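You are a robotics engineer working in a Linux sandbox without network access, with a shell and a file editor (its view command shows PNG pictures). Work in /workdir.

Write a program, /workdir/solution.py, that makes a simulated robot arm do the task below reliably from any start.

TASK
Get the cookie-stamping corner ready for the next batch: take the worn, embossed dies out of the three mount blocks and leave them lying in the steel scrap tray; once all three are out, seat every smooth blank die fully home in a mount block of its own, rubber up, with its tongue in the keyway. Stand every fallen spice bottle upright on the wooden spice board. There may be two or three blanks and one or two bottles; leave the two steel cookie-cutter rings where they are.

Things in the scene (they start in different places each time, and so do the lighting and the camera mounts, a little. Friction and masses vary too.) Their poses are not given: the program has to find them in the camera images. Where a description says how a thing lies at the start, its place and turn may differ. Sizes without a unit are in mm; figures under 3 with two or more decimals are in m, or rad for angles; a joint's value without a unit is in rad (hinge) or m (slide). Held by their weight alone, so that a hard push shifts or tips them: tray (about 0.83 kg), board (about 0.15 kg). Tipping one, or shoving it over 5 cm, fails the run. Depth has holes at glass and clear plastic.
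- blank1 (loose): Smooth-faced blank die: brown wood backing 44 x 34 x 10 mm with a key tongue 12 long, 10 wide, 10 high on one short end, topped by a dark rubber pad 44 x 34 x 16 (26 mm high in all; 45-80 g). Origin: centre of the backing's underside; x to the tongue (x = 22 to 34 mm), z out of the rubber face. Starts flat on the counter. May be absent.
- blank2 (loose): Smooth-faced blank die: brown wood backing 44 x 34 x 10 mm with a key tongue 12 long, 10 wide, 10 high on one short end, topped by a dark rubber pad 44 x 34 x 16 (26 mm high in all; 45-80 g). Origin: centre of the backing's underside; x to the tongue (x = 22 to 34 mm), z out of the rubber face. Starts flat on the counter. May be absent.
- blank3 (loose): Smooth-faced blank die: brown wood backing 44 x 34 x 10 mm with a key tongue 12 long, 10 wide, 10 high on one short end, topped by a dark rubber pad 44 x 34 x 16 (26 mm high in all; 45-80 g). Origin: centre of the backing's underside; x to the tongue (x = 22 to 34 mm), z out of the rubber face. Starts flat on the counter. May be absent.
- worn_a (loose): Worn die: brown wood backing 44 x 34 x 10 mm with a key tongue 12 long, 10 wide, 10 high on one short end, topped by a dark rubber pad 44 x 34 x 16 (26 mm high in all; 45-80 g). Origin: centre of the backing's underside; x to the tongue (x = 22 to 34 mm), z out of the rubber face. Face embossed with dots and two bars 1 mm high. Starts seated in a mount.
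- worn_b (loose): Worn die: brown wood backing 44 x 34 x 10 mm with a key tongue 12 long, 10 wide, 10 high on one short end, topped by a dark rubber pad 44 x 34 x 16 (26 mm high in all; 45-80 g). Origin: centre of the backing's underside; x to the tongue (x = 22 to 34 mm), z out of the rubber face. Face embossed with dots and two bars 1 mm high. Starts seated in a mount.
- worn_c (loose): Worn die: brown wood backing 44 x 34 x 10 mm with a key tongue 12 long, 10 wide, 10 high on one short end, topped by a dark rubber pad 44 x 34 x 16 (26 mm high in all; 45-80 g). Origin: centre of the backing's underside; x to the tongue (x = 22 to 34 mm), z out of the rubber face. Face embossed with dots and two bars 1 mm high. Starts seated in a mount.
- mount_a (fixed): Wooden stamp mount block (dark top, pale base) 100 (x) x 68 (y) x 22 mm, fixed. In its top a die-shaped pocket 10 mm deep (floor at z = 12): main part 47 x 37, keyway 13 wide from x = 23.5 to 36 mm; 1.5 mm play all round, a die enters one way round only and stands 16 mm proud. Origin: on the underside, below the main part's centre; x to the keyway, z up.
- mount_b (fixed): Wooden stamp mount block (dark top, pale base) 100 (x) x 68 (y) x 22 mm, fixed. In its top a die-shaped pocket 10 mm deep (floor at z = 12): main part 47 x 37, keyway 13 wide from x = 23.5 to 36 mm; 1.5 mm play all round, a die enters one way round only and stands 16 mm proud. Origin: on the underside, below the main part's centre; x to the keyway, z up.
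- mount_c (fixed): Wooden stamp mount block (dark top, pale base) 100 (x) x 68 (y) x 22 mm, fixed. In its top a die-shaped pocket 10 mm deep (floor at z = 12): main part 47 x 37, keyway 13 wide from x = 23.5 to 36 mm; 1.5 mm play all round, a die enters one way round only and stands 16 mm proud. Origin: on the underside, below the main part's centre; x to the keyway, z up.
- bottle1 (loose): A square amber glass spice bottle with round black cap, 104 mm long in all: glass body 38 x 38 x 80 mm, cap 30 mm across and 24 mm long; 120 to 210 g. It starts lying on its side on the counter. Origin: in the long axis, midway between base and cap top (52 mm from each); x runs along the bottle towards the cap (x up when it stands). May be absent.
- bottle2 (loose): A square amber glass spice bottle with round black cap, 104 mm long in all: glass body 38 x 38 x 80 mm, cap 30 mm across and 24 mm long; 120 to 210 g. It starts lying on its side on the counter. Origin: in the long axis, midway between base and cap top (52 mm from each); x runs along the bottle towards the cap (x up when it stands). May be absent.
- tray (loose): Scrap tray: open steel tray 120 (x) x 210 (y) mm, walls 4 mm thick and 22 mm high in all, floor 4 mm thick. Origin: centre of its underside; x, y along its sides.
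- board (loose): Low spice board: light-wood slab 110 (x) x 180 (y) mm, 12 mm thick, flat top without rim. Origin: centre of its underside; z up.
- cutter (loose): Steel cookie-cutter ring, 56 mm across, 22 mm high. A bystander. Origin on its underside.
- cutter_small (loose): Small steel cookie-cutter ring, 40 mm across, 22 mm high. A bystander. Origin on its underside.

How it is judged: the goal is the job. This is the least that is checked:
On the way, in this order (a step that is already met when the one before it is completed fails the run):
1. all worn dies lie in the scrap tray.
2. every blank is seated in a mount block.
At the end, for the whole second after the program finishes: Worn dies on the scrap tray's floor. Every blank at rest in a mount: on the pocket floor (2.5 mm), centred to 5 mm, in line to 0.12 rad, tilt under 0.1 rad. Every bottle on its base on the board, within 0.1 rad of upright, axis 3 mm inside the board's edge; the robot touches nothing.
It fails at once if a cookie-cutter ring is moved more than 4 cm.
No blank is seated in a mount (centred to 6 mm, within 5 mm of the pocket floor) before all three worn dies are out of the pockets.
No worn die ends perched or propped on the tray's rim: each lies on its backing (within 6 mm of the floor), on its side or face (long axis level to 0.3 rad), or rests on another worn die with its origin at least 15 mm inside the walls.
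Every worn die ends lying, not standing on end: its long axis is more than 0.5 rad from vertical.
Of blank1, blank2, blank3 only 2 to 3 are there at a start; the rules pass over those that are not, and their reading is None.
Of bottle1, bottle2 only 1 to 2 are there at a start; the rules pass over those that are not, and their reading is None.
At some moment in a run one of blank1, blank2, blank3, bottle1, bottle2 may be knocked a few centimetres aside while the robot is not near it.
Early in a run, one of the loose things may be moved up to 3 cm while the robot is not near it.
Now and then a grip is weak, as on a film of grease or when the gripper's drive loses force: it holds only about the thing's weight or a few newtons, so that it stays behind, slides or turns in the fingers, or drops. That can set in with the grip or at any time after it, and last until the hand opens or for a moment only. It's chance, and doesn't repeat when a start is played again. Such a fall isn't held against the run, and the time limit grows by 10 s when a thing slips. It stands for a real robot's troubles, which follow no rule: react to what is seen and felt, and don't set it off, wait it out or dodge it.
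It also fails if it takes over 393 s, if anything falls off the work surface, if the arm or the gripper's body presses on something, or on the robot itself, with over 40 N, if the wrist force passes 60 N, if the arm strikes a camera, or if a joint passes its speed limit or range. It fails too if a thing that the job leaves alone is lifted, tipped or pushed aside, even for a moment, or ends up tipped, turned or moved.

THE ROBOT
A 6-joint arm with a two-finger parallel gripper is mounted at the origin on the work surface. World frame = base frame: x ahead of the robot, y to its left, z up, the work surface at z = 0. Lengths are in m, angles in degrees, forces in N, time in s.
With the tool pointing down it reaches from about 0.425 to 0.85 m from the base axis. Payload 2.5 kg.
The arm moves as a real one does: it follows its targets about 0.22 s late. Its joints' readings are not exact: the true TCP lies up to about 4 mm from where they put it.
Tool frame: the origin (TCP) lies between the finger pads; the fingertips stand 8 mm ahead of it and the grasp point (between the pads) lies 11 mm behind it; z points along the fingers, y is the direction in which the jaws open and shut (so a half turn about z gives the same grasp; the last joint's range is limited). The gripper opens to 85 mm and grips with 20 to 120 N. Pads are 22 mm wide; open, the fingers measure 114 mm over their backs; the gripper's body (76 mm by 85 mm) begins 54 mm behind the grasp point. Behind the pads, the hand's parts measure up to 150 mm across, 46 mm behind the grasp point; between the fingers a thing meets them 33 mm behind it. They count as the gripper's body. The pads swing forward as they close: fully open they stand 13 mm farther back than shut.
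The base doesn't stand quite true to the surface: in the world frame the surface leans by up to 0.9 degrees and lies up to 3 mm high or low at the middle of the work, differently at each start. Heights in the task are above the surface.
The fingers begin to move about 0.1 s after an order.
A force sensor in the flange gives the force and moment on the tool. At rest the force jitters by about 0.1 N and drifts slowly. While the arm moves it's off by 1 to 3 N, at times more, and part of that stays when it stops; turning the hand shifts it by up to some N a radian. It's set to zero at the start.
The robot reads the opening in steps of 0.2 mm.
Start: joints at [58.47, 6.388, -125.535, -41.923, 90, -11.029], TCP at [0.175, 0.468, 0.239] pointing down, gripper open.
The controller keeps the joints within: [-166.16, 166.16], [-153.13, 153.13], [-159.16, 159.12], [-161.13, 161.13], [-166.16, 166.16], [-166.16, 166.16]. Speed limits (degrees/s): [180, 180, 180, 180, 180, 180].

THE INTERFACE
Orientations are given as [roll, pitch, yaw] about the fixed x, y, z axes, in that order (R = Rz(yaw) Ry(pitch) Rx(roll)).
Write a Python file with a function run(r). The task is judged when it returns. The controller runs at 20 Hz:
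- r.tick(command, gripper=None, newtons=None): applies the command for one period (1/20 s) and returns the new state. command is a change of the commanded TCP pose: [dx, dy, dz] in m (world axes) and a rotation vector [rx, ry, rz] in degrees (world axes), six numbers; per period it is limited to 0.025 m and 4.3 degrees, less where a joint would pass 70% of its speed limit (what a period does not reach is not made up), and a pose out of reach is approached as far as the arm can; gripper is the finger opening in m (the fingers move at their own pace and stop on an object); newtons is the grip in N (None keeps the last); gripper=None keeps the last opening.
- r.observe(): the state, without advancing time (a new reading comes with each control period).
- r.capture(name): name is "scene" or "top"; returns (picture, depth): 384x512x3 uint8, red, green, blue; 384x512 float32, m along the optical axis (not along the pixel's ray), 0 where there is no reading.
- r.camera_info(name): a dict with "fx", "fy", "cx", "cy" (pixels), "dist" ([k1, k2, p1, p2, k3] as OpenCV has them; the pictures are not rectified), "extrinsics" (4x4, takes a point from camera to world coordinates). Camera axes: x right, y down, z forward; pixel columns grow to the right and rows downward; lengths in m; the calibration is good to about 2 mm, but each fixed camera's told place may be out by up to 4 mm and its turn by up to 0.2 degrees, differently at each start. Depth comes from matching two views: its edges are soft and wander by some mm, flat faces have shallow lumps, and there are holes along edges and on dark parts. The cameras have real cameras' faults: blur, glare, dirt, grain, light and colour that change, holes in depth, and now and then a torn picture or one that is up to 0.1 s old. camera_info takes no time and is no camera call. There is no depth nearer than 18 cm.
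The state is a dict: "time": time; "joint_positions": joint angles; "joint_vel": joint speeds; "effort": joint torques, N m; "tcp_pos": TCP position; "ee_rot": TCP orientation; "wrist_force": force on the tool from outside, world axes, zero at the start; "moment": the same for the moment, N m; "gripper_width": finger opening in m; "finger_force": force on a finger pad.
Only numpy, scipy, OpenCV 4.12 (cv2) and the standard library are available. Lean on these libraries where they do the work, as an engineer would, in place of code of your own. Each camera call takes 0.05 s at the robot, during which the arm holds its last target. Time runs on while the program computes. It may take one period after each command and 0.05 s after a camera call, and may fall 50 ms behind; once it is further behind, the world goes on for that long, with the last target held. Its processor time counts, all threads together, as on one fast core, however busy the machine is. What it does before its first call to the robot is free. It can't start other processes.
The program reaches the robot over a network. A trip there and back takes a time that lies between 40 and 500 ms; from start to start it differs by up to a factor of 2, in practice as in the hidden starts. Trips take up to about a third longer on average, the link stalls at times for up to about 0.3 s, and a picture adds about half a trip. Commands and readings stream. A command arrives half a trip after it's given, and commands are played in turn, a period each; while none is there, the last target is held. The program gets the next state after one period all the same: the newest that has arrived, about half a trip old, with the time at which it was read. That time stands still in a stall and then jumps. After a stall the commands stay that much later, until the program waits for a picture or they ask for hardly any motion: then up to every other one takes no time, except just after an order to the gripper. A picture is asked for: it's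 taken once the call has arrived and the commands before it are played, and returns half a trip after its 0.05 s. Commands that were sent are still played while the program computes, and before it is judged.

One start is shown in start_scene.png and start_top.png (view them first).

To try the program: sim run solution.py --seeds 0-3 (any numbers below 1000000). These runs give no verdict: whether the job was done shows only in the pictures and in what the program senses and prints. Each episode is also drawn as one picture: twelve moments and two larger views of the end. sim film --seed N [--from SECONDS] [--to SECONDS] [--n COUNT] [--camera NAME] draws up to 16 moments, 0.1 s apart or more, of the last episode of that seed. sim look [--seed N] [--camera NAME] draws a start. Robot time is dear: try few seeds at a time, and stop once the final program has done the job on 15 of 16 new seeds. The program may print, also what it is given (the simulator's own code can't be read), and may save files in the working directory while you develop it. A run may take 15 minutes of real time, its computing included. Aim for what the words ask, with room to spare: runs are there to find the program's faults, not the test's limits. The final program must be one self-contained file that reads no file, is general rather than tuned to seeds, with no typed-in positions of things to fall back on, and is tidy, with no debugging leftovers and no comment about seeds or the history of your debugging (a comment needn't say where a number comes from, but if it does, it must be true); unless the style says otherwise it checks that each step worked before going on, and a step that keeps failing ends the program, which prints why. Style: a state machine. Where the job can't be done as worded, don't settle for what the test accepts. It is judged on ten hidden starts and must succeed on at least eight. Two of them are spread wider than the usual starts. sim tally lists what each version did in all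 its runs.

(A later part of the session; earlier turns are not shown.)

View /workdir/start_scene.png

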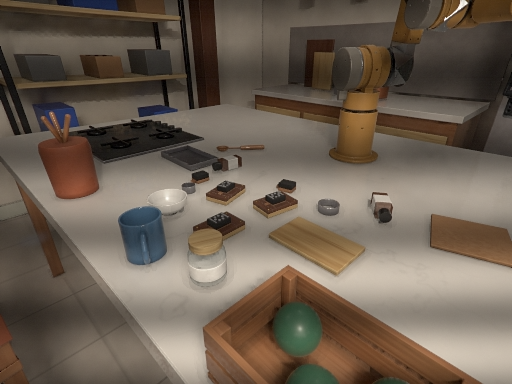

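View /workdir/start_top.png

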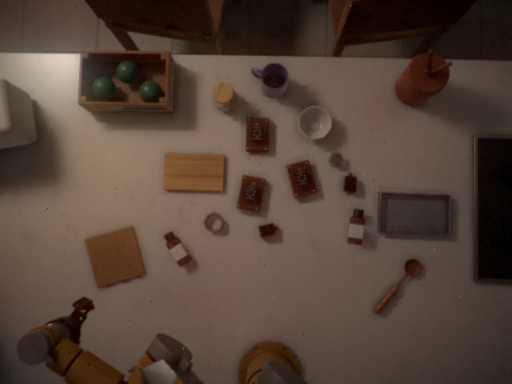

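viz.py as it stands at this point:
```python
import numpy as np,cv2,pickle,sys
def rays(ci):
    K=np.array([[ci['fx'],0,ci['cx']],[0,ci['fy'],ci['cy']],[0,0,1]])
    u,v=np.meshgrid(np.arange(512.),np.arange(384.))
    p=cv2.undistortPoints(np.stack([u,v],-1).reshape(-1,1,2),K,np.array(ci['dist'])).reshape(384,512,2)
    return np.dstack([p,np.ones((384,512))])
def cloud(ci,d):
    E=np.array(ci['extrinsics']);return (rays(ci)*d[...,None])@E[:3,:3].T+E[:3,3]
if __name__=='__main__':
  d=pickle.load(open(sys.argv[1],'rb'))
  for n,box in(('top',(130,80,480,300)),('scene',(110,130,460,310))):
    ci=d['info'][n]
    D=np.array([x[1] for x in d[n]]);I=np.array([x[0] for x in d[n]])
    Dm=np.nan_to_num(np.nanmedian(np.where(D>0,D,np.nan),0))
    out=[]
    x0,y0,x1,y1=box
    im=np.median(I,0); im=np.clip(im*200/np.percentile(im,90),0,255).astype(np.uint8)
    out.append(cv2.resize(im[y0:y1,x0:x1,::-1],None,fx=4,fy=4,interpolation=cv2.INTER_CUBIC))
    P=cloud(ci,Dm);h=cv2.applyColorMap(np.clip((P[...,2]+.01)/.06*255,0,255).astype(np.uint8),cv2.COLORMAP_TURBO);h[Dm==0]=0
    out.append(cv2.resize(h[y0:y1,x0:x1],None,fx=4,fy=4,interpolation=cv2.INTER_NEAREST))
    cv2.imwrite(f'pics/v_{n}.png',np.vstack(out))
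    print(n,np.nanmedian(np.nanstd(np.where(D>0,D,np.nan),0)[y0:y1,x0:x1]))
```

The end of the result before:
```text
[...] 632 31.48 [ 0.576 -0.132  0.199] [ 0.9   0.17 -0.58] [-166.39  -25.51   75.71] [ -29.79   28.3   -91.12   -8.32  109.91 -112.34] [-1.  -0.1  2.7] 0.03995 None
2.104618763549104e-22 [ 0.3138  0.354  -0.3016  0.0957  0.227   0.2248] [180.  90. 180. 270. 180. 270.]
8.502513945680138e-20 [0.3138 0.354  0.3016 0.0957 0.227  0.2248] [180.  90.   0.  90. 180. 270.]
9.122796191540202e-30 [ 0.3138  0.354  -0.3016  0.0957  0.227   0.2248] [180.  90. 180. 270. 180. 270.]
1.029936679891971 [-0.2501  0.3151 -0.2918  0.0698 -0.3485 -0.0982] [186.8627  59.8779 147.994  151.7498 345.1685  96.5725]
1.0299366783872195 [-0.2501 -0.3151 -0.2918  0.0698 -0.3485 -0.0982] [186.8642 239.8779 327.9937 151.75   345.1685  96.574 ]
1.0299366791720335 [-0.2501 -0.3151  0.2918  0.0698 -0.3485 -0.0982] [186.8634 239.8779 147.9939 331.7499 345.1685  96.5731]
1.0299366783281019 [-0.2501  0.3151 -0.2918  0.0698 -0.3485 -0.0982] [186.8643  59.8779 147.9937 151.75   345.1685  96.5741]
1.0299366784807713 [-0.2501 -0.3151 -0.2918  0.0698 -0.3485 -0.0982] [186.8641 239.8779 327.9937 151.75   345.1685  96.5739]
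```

```bash
cd /workdir; cat > v2.py <<'E'
import numpy as np,cv2,pickle,glob,warnings
warnings.simplefilter('ignore')
from viz import *
ids=[47648,60779,43356,3028,40313,73939,34966,70945,50474,6228,81573,91479]
out=[]
for k in ids:
    d=pickle.load(open(f'data/k{k}.pkl','rb'))
    for n in('scene','top'):
        ci=d['info'][n];D=np.array([x[1] for x in d[n][:3]]);Dm=np.nan_to_num(np.nanmean(np.where(D>0,D,np.nan),0))
        P=cloud(ci,Dm);m=(Dm>0)&(P[...,0]>.25)&(P[...,0]<.85)&(abs(P[...,1])<.5)&(abs(P[...,2])<.03)
        A=np.dstack([P[...,0]-.55,P[...,1],np.ones_like(Dm)]);mm=m
        for t in(.01,.006,.004,.004):
            c=np.linalg.lstsq(A[mm],P[...,2][mm],rcond=None)[0];H=P[...,2]-A@c;mm=m&(abs(H)<t)
        print(k,n,np.round(np.degrees(c[:2]),2),round(c[2]*1e3,1),round(H[mm].std()*1e3,2),end=' | ')
    print()
    h=cv2.applyColorMap(np.clip((H+.01)/.06*255,0,255).astype(np.uint8),cv2.COLORMAP_TURBO);h[Dm==0]=0
    out.append(cv2.resize(h[40:340,60:490],None,fx=1.4,fy=1.4))
cv2.imwrite('pics/m.png',np.vstack([np.hstack(out[k:k+3]) for k in range(0,12,3)]))
E
python3 v2.py
```

View /workdir/pics/m.png

```text
47648 scene [0.21 0.83] -4.9 1.29 | 47648 top [0.3 0.6] 1.0 2.01 | 
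60779 scene [1.14 0.36] -1.5 1.84 | 60779 top [0.84 0.2 ] 2.9 2.02 | 
43356 scene [-0.35  0.21] 4.5 2.01 | 43356 top [-0.51 -0.11] -3.5 2.02 | 
3028 scene [-0.02  0.83] 0.7 1.44 | 3028 top [-0.1   0.78] -7.1 2.01 | 
40313 scene [-0.49  0.27] 4.6 1.63 | 40313 top [-0.63  0.01] 7.0 1.99 | 
73939 scene [0.38 0.97] 3.0 1.83 | 73939 top [0.51 0.76] -0.3 1.99 | 
34966 scene [-0.03 -0.13] -0.6 1.62 | 34966 top [-0.3  -0.03] 1.2 2.0 | 
70945 scene [-0.52 -0.03] -2.1 1.44 | 70945 top [-0.61 -0.28] -3.9 2.03 | 
50474 scene [-0.26  0.49] 1.5 1.54 | 50474 top [-0.65  0.46] -1.7 2.0 | 
6228 scene [ 0.29 -0.18] -3.4 1.46 | 6228 top [ 0.16 -0.25] -0.8 2.05 | 
81573 scene [ 0.77 -0.54] -1.0 1.25 | 81573 top [ 0.61 -0.29] 5.5 2.01 | 
91479 scene [-0.19  0.38] -0.0 1.74 | 91479 top [-0.36  0.27] 5.9 2.01 |
```

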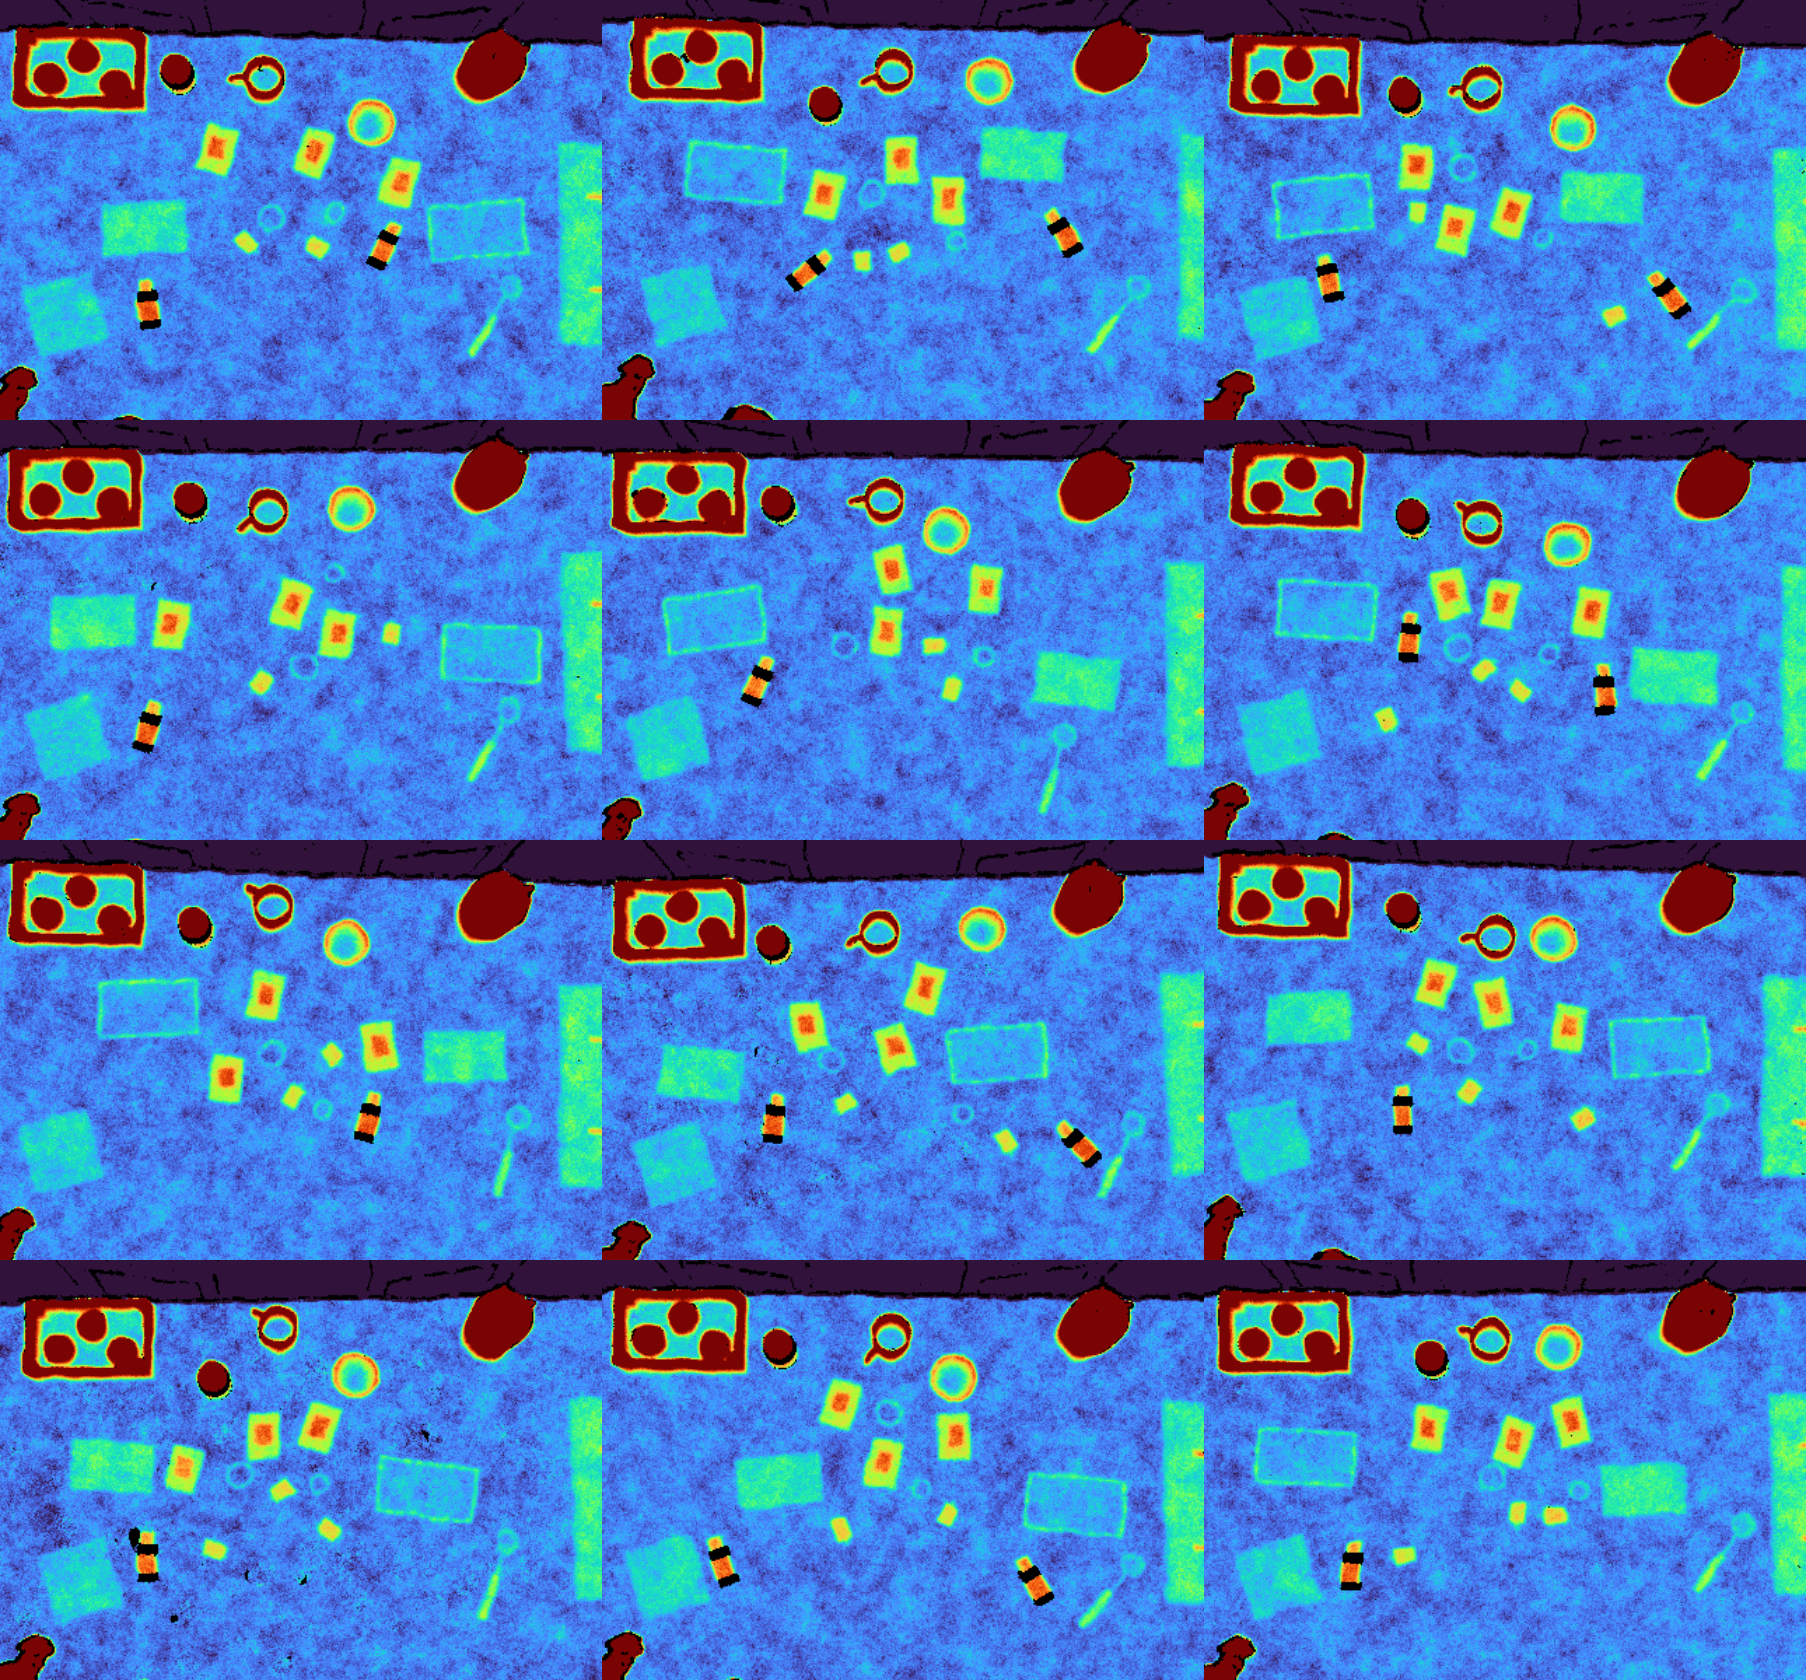

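```bash
cd /workdir; cat > p0_head.py <<'E'
import itertools
from dataclasses import dataclass

import cv2
import numpy as np
from scipy import ndimage
from scipy.optimize import linear_sum_assignment
from scipy.spatial.transform import Rotation

MM = 1e-3
UP = np.array([0.0, 0.0, 1.0])


class Failure(Exception):
    """A step did not work; the message says why."""


def wrap(angle):
    return (angle + np.pi) % (2 * np.pi) - np.pi


def rot(axis, angle):
    return Rotation.from_euler(axis, angle).as_matrix()


def heading(yaw):
    return np.array([np.cos(yaw), np.sin(yaw), 0.0])


E
cat > p1_vision.py <<'E'
# --------------------------------------------------------------------------
# Vision.  Everything is expressed in the counter frame: the world frame,
# leant and shifted so that the counter is the plane z = 0.
# --------------------------------------------------------------------------

CELL = 3 * MM
GRID_X, GRID_Y = np.meshgrid(np.arange(0.15, 1.0, CELL), np.arange(-0.66, 0.66, CELL), indexing="ij")
GRID = np.dstack([GRID_X, GRID_Y, np.zeros_like(GRID_X)])
GRID_RANGE = np.hypot(GRID_X, GRID_Y)
WORK_AREA = (GRID_RANGE > 0.30) & (GRID_RANGE < 0.90) & (GRID_X > 0.2)
WORK_MIDDLE = np.array([0.55, 0.0, 0.0])


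@dataclass
class Thing:
    """A thing on the counter: the place under its middle, its turn, and how it lies."""
    pos: np.ndarray
    yaw: float
    top: float = 0.0
    lie: str = "flat"
    misfit: float = 0.0

    def at(self, x=0.0, y=0.0, z=0.0):
        """Counter coordinates of points given in the thing's axes."""
        return self.pos + np.stack(np.broadcast_arrays(x, y, z), -1) @ rot("z", self.yaw).T

    def local(self, points):
        return (points - self.pos) @ rot("z", self.yaw)

    def covers(self, points, length, width):
        p = np.abs(self.local(points))
        return (p[..., 0] < length / 2) & (p[..., 1] < width / 2)

    def distance(self, other):
        return np.linalg.norm(self.pos - other.pos)


class Camera:
    """A fixed camera, placed relative to the counter as its own depth shows it."""

    def __init__(self, info, depth):
        self.focal = np.array([info["fx"], info["fy"]])
        self.centre = np.array([info["cx"], info["cy"]])
        self.dist = np.asarray(info["dist"], float)
        matrix = np.array([[info["fx"], 0, info["cx"]], [0, info["fy"], info["cy"]], [0, 0, 1]])
        rows, cols = np.indices(depth.shape, dtype=float)
        flat = cv2.undistortPoints(np.dstack([cols, rows]).reshape(-1, 1, 2), matrix, self.dist)
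        self.rays = np.dstack([flat.reshape(*depth.shape, 2), np.ones(depth.shape)])
        pose = np.asarray(info["extrinsics"], float)
        self.turn, self.place = pose[:3, :3], pose[:3, 3]
        self.lean, height = self._fit_counter(depth)
        self.turn = self.lean.T @ self.turn
        self.place = self.lean.T @ (self.place - WORK_MIDDLE - height * UP) + WORK_MIDDLE

    def _fit_counter(self, depth):
        p = self.points(depth)[depth > 0] - WORK_MIDDLE
        p = p[(np.abs(p) < [0.3, 0.5, 0.03]).all(1)]
        terms = np.c_[p[:, :2], np.ones(len(p))]
        keep = np.ones(len(p), bool)
        for band in (10, 6, 4, 4):
            plane = np.linalg.lstsq(terms[keep], p[keep, 2], rcond=None)[0]
            keep = np.abs(p[:, 2] - terms @ plane) < band * MM
        return Rotation.from_rotvec([plane[1], -plane[0], 0]).as_matrix(), plane[2]

    def points(self, depth):
        return (self.rays * depth[..., None]) @ self.turn.T + self.place

    def pixels(self, points):
        p = (points - self.place) @ self.turn
        x, y = p[..., 0] / p[..., 2], p[..., 1] / p[..., 2]
        k1, k2, p1, p2, k3 = self.dist
        r2 = x * x + y * y
        radial = 1 + r2 * (k1 + r2 * (k2 + r2 * k3))
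        u = x * radial + 2 * p1 * x * y + p2 * (r2 + 2 * x * x)
        v = y * radial + p1 * (r2 + 2 * y * y) + 2 * p2 * x * y
        return np.stack([u, v], -1) * self.focal + self.centre

    def sample(self, image, points, order=cv2.INTER_LINEAR):
        """The image's values where it shows the given points."""
        uv = self.pixels(points).astype(np.float32)
        values = cv2.remap(image, uv.reshape(-1, uv.shape[-2], 2), None, order, borderMode=cv2.BORDER_REPLICATE)
        return values.reshape(uv.shape[:-1] + image.shape[2:])


def merge_frames(frames):
    """One picture and depth map from several, proof against a torn frame."""
    picture = np.median([f[0] for f in frames], axis=0).astype(np.float32)
    depths = np.array([f[1] for f in frames], np.float32)
    good = (depths > 0) & (np.abs(depths - np.median(depths, axis=0)) < 12 * MM)
    count = good.sum(0)
    return picture, np.where(2 * count >= len(frames), (depths * good).sum(0) / np.maximum(count, 1), 0)


def box(x, y, length, width):
    """A rectangle's outline, softened as the depth camera shows it: 1 inside, 0 outside."""
    inside = np.minimum(length / 2 - np.abs(x), width / 2 - np.abs(y))
    return np.clip(0.5 + inside / 7.0, 0, 1)


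# Templates: (x, y) in mm -> (height in mm as the top camera shows it, weight).

def mount_template(x, y):
    return 22 * box(x, y, 100, 68) + 16 * box(x, y, 44, 34), box(x, y, 116, 84)


def board_template(x, y):
    return 12 * box(x, y, 110, 180), box(x, y, 140, 210)


def tray_template(x, y):
    rim = box(x, y, 123, 213) - box(x, y, 109, 199)
    return 11 * rim + 3 * box(x, y, 109, 199), box(x, y, 142, 232) - 0.8 * box(x, y, 90, 180)


def block_template(length, width, height):
    return lambda x, y: (height * box(x, y, length, width), box(x, y, length + 14, width + 14))


def bottle_template(x, y):
    """Glass gives no depth and is drawn as high as the bottle, as `View.solid` does."""
    return (np.maximum(38 * box(x + 12, y, 80, 38), 31 * box(x - 36, y, 32, 27)), box(x, y, 118, 52))


def match(height, template, size, allowed, turns, span=np.pi):
    """The pose among the allowed cells at which a template best fits a height map."""
    half = int(size / 2 / CELL) + 1
    rows, cols = np.nonzero(allowed)
    r0, c0 = max(rows.min() - half, 0), max(cols.min() - half, 0)
    window = np.s_[r0:rows.max() + half + 1, c0:cols.max() + half + 1]
    h = (height[window] / MM).astype(np.float32)
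    gx, gy = np.mgrid[-half:half + 1, -half:half + 1] * CELL / MM
    best = Thing(None, 0.0, misfit=np.inf)
    for yaw in np.arange(turns) * span / turns:
        c, s = np.cos(yaw), np.sin(yaw)
        shape, weight = template(c * gx + s * gy, c * gy - s * gx)
        weight = weight / weight.sum()
        cost = cv2.filter2D(h * h, -1, weight) - 2 * cv2.filter2D(h, -1, weight * shape) + (weight * shape ** 2).sum()
        cost[~allowed[window]] = np.inf
        cell = np.unravel_index(np.argmin(cost), cost.shape)
        misfit = np.sqrt(max(cost[cell], 0))
        if misfit < best.misfit:
            best = Thing(GRID[window][cell].copy(), yaw, misfit=misfit)
    return best


class View:
    """What the top camera shows at one moment."""

    def __init__(self, camera, frames):
        self.camera = camera
        self.picture, depth = merge_frames(frames)
        self.grey = self.picture.mean(2)
        self.holes = (depth == 0).astype(np.float32)
        points = camera.points(depth)
        nearest = ndimage.distance_transform_edt(depth == 0, return_distances=False, return_indices=True)
        self.height = points[..., 2][tuple(nearest)].astype(np.float32)
        self.cloud = points[depth > 0]

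    def sample(self, image, points):
        return self.camera.sample(image, points)

    def plan(self, image, z):
        """An image redrawn on the counter grid, true to place for things at height z."""
        return self.sample(image, GRID + z * UP)

    def patch(self, image, thing, x, y, z):
        """The values over a rectangle in a thing's axes; ranges and height in mm."""
        gx, gy = np.meshgrid(np.linspace(*x, 9), np.linspace(*y, 9))
        return self.sample(image, thing.at(gx * MM, gy * MM, z * MM)).reshape(81, -1)

    def level(self, thing, x, y, z):
        """The height over such a rectangle."""
        return float(np.median(self.patch(self.height, thing, x, y, z)))

    def fit_outline(self, image, thing, length, width, low, high, reach=6 * MM):
        """Refine a box's pose on its outline, where `image` is darker inside than outside."""
        steps = np.arange(-reach, reach + 1e-9, 0.25 * MM)
        for _ in range(3):
            eye = thing.local(self.camera.place)
            rows, gaps = [], []
            for axis, side in itertools.product((0, 1), (-1, 1)):
                half, extent = ((length / 2, width / 2), (width / 2, length / 2))[axis]
                z = low if side * eye[axis] > half else high
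                for part in (-1, 1):
                    along = part * np.linspace(0.4 if axis == 0 else 0.1, 0.85, 7)[:, None] * extent
                    across = side * (half + steps)[None, :]
                    xy = (across, along) if axis == 0 else (along, across)
                    profile = self.camera.sample(image, thing.at(*xy, z), cv2.INTER_CUBIC).mean(0)
                    slope = ndimage.gaussian_filter1d(profile, 5, order=1, mode="nearest")
                    peak = np.maximum(slope - 0.6 * slope.max(), 0) + 1e-9
                    lever = side * along.mean() * (-1 if axis == 0 else 1)
                    rows.append([side * (axis == 0), side * (axis == 1), lever, 1.0])
                    gaps.append(peak @ steps / peak.sum())
            dx, dy, dyaw, _ = np.linalg.lstsq(np.array(rows), np.array(gaps), rcond=None)[0]
            thing.pos, thing.yaw = thing.at(dx, dy), wrap(thing.yaw + dyaw)
        return thing

    def find_mounts(self):
        height = np.clip(self.plan(self.height, 22 * MM), -0.01, 0.06)
        allowed, mounts = WORK_AREA.copy(), []
        for _ in range(3):
            mount = match(height, mount_template, 0.15, allowed, 24)
            if mount.misfit > 7:
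                raise Failure("fewer than three mounts with dies in them are in view")
            allowed &= np.linalg.norm(GRID - mount.pos, axis=2) > 0.06
            mounts.append(self.fit_outline(self.grey, mount, 100 * MM, 68 * MM, 12 * MM, 22 * MM))
        return mounts

    def find_flat(self, template, z, last):
        """The tray or the board, sought near where it last was, if it has been seen."""
        height = np.clip(self.plan(self.height, z), -0.005, 0.02)
        allowed = WORK_AREA if last is None else np.linalg.norm(GRID - last.pos, axis=2) < 0.05
        return match(height, template, 0.28, allowed, 45)
E
cat > t1.py <<'E'
import pickle,glob,time
exec(open('p0_head.py').read()+open('p1_vision.py').read())
ids=[47648,60779,43356,3028,40313,73939,34966,70945,50474,6228,81573,91479]
def crop(v,t,z,s=70,res=.7):
    g=np.arange(-s,s,res)*MM;gx,gy=np.meshgrid(g,-g)
    im=v.camera.sample(v.picture,t.at(gx,gy,z),cv2.INTER_CUBIC)
    return (np.clip(im/np.percentile(v.grey,90),0,1)**.7*255).astype(np.uint8)[...,::-1]
if __name__=='__main__':
  out=[]
  for k in ids:
    d=pickle.load(open(f'data/k{k}.pkl','rb'));t0=time.time()
    cam=Camera(d['info']['top'],merge_frames(d['top'])[1]);v=View(cam,d['top'][:3]);t1=time.time()
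    M=v.find_mounts();t2=time.time();T=v.find_flat(tray_template,.02,None);B=v.find_flat(board_template,.012,None)
    print(k,[round(m.misfit,1) for m in M],T.pos,round(T.misfit,1),B.pos,round(B.misfit,1),np.round([t1-t0,t2-t1,time.time()-t2],2))
    D=v.plan(v.height,.026)
    al=WORK_AREA.copy();ds=[]
    for i in range(3):
        b=match(np.clip(D,-.01,.06),block_template(44,34,26),.08,al,18);al&=np.linalg.norm(GRID-b.pos,axis=2)>.03
        v.fit_outline(v.grey,b,.044,.034,0,.026);ds.append(b)
    print('   ',[round(b.misfit,1) for b in ds])
    for m in M:
        if np.cos(m.yaw)<0:m.yaw+=np.pi
    out.append(np.hstack([crop(v,m,.022) for m in M]+[crop(v,b,.01,42,.42) for b in ds]))
  cv2.imwrite('pics/m.png',np.vstack(out[:8]))
E
python3 t1.py
```

View /workdir/pics/m.png

```text
47648 [np.float64(4.0), np.float64(4.1), np.float64(4.3)] [ 0.531 -0.414  0.   ] 3.1 [0.522 0.306 0.   ] 2.4 [0.12 0.85 0.71]
    [np.float64(3.7), np.float64(4.3), np.float64(10.1)]
60779 [np.float64(3.3), np.float64(4.0), np.float64(4.0)] [0.615 0.36  0.   ] 3.0 [ 0.669 -0.261  0.   ] 2.5 [0.11 0.87 0.76]
    [np.float64(3.8), np.float64(4.7), np.float64(9.5)]
43356 [np.float64(3.5), np.float64(3.8), np.float64(4.1)] [0.573 0.384 0.   ] 3.4 [ 0.6   -0.222  0.   ] 2.4 [0.11 0.85 0.74]
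    [np.float64(4.1), np.float64(4.4), np.float64(9.6)]
3028 [np.float64(3.7), np.float64(3.8), np.float64(3.8)] [ 0.495 -0.438  0.   ] 3.4 [0.576 0.417 0.   ] 2.4 [0.11 0.9  0.78]
    [np.float64(3.5), np.float64(4.1), np.float64(9.2)]
40313 [np.float64(3.8), np.float64(4.8), np.float64(4.9)] [0.582 0.366 0.   ] 2.9 [ 0.462 -0.405  0.   ] 2.3 [0.12 0.88 0.74]
    [np.float64(4.1), np.float64(4.3), np.float64(9.6)]
73939 [np.float64(3.3), np.float64(3.9), np.float64(4.5)] [0.591 0.375 0.   ] 3.1 [ 0.471 -0.369  0.   ] 2.3 [0.11 0.87 0.75]
    [np.float64(4.0), np.float64(4.1), np.float64(4.2)]
34966 [np.float64(3.6), np.float64(3.9), np.float64(4.0)] [0.642 0.291 0.   ] 3.1 [ 0.555 -0.39   0.   ] 2.6 [0.11 0.9  0.75]
    [np.float64(4.1), np.float64(4.3), np.float64(9.5)]
70945 [np.float64(4.1), np.float64(4.1), np.float64(4.6)] [ 0.555 -0.231  0.   ] 3.5 [0.531 0.411 0.   ] 2.7 [0.12 0.89 0.77]
    [np.float64(3.8), np.float64(4.5), np.float64(9.7)]
50474 [np.float64(3.5), np.float64(3.6), np.float64(3.6)] [ 0.555 -0.369  0.   ] 3.1 [0.6   0.393 0.   ] 2.6 [0.12 0.86 0.73]
    [np.float64(4.0), np.float64(4.7), np.float64(5.0)]
6228 [np.float64(3.6), np.float64(3.8), np.float64(4.7)] [ 0.516 -0.282  0.   ] 3.0 [0.573 0.399 0.   ] 2.4 [0.1  0.87 0.75]
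    [np.float64(3.9), np.float64(4.1), np.float64(4.2)]
81573 [np.float64(3.5), np.float64(3.8), np.float64(4.1)] [ 0.489 -0.399  0.   ] 3.3 [0.537 0.237 0.   ] 2.5 [0.11 0.89 0.73]
    [np.float64(4.6), np.float64(4.9), np.float64(9.7)]
91479 [np.float64(3.5), np.float64(3.8), np.float64(3.8)] [0.591 0.408 0.   ] 3.1 [ 0.513 -0.318  0.   ] 2.3 [0.11 0.85 0.68]
    [np.float64(3.9), np.float64(4.3), np.float64(5.0)]
```

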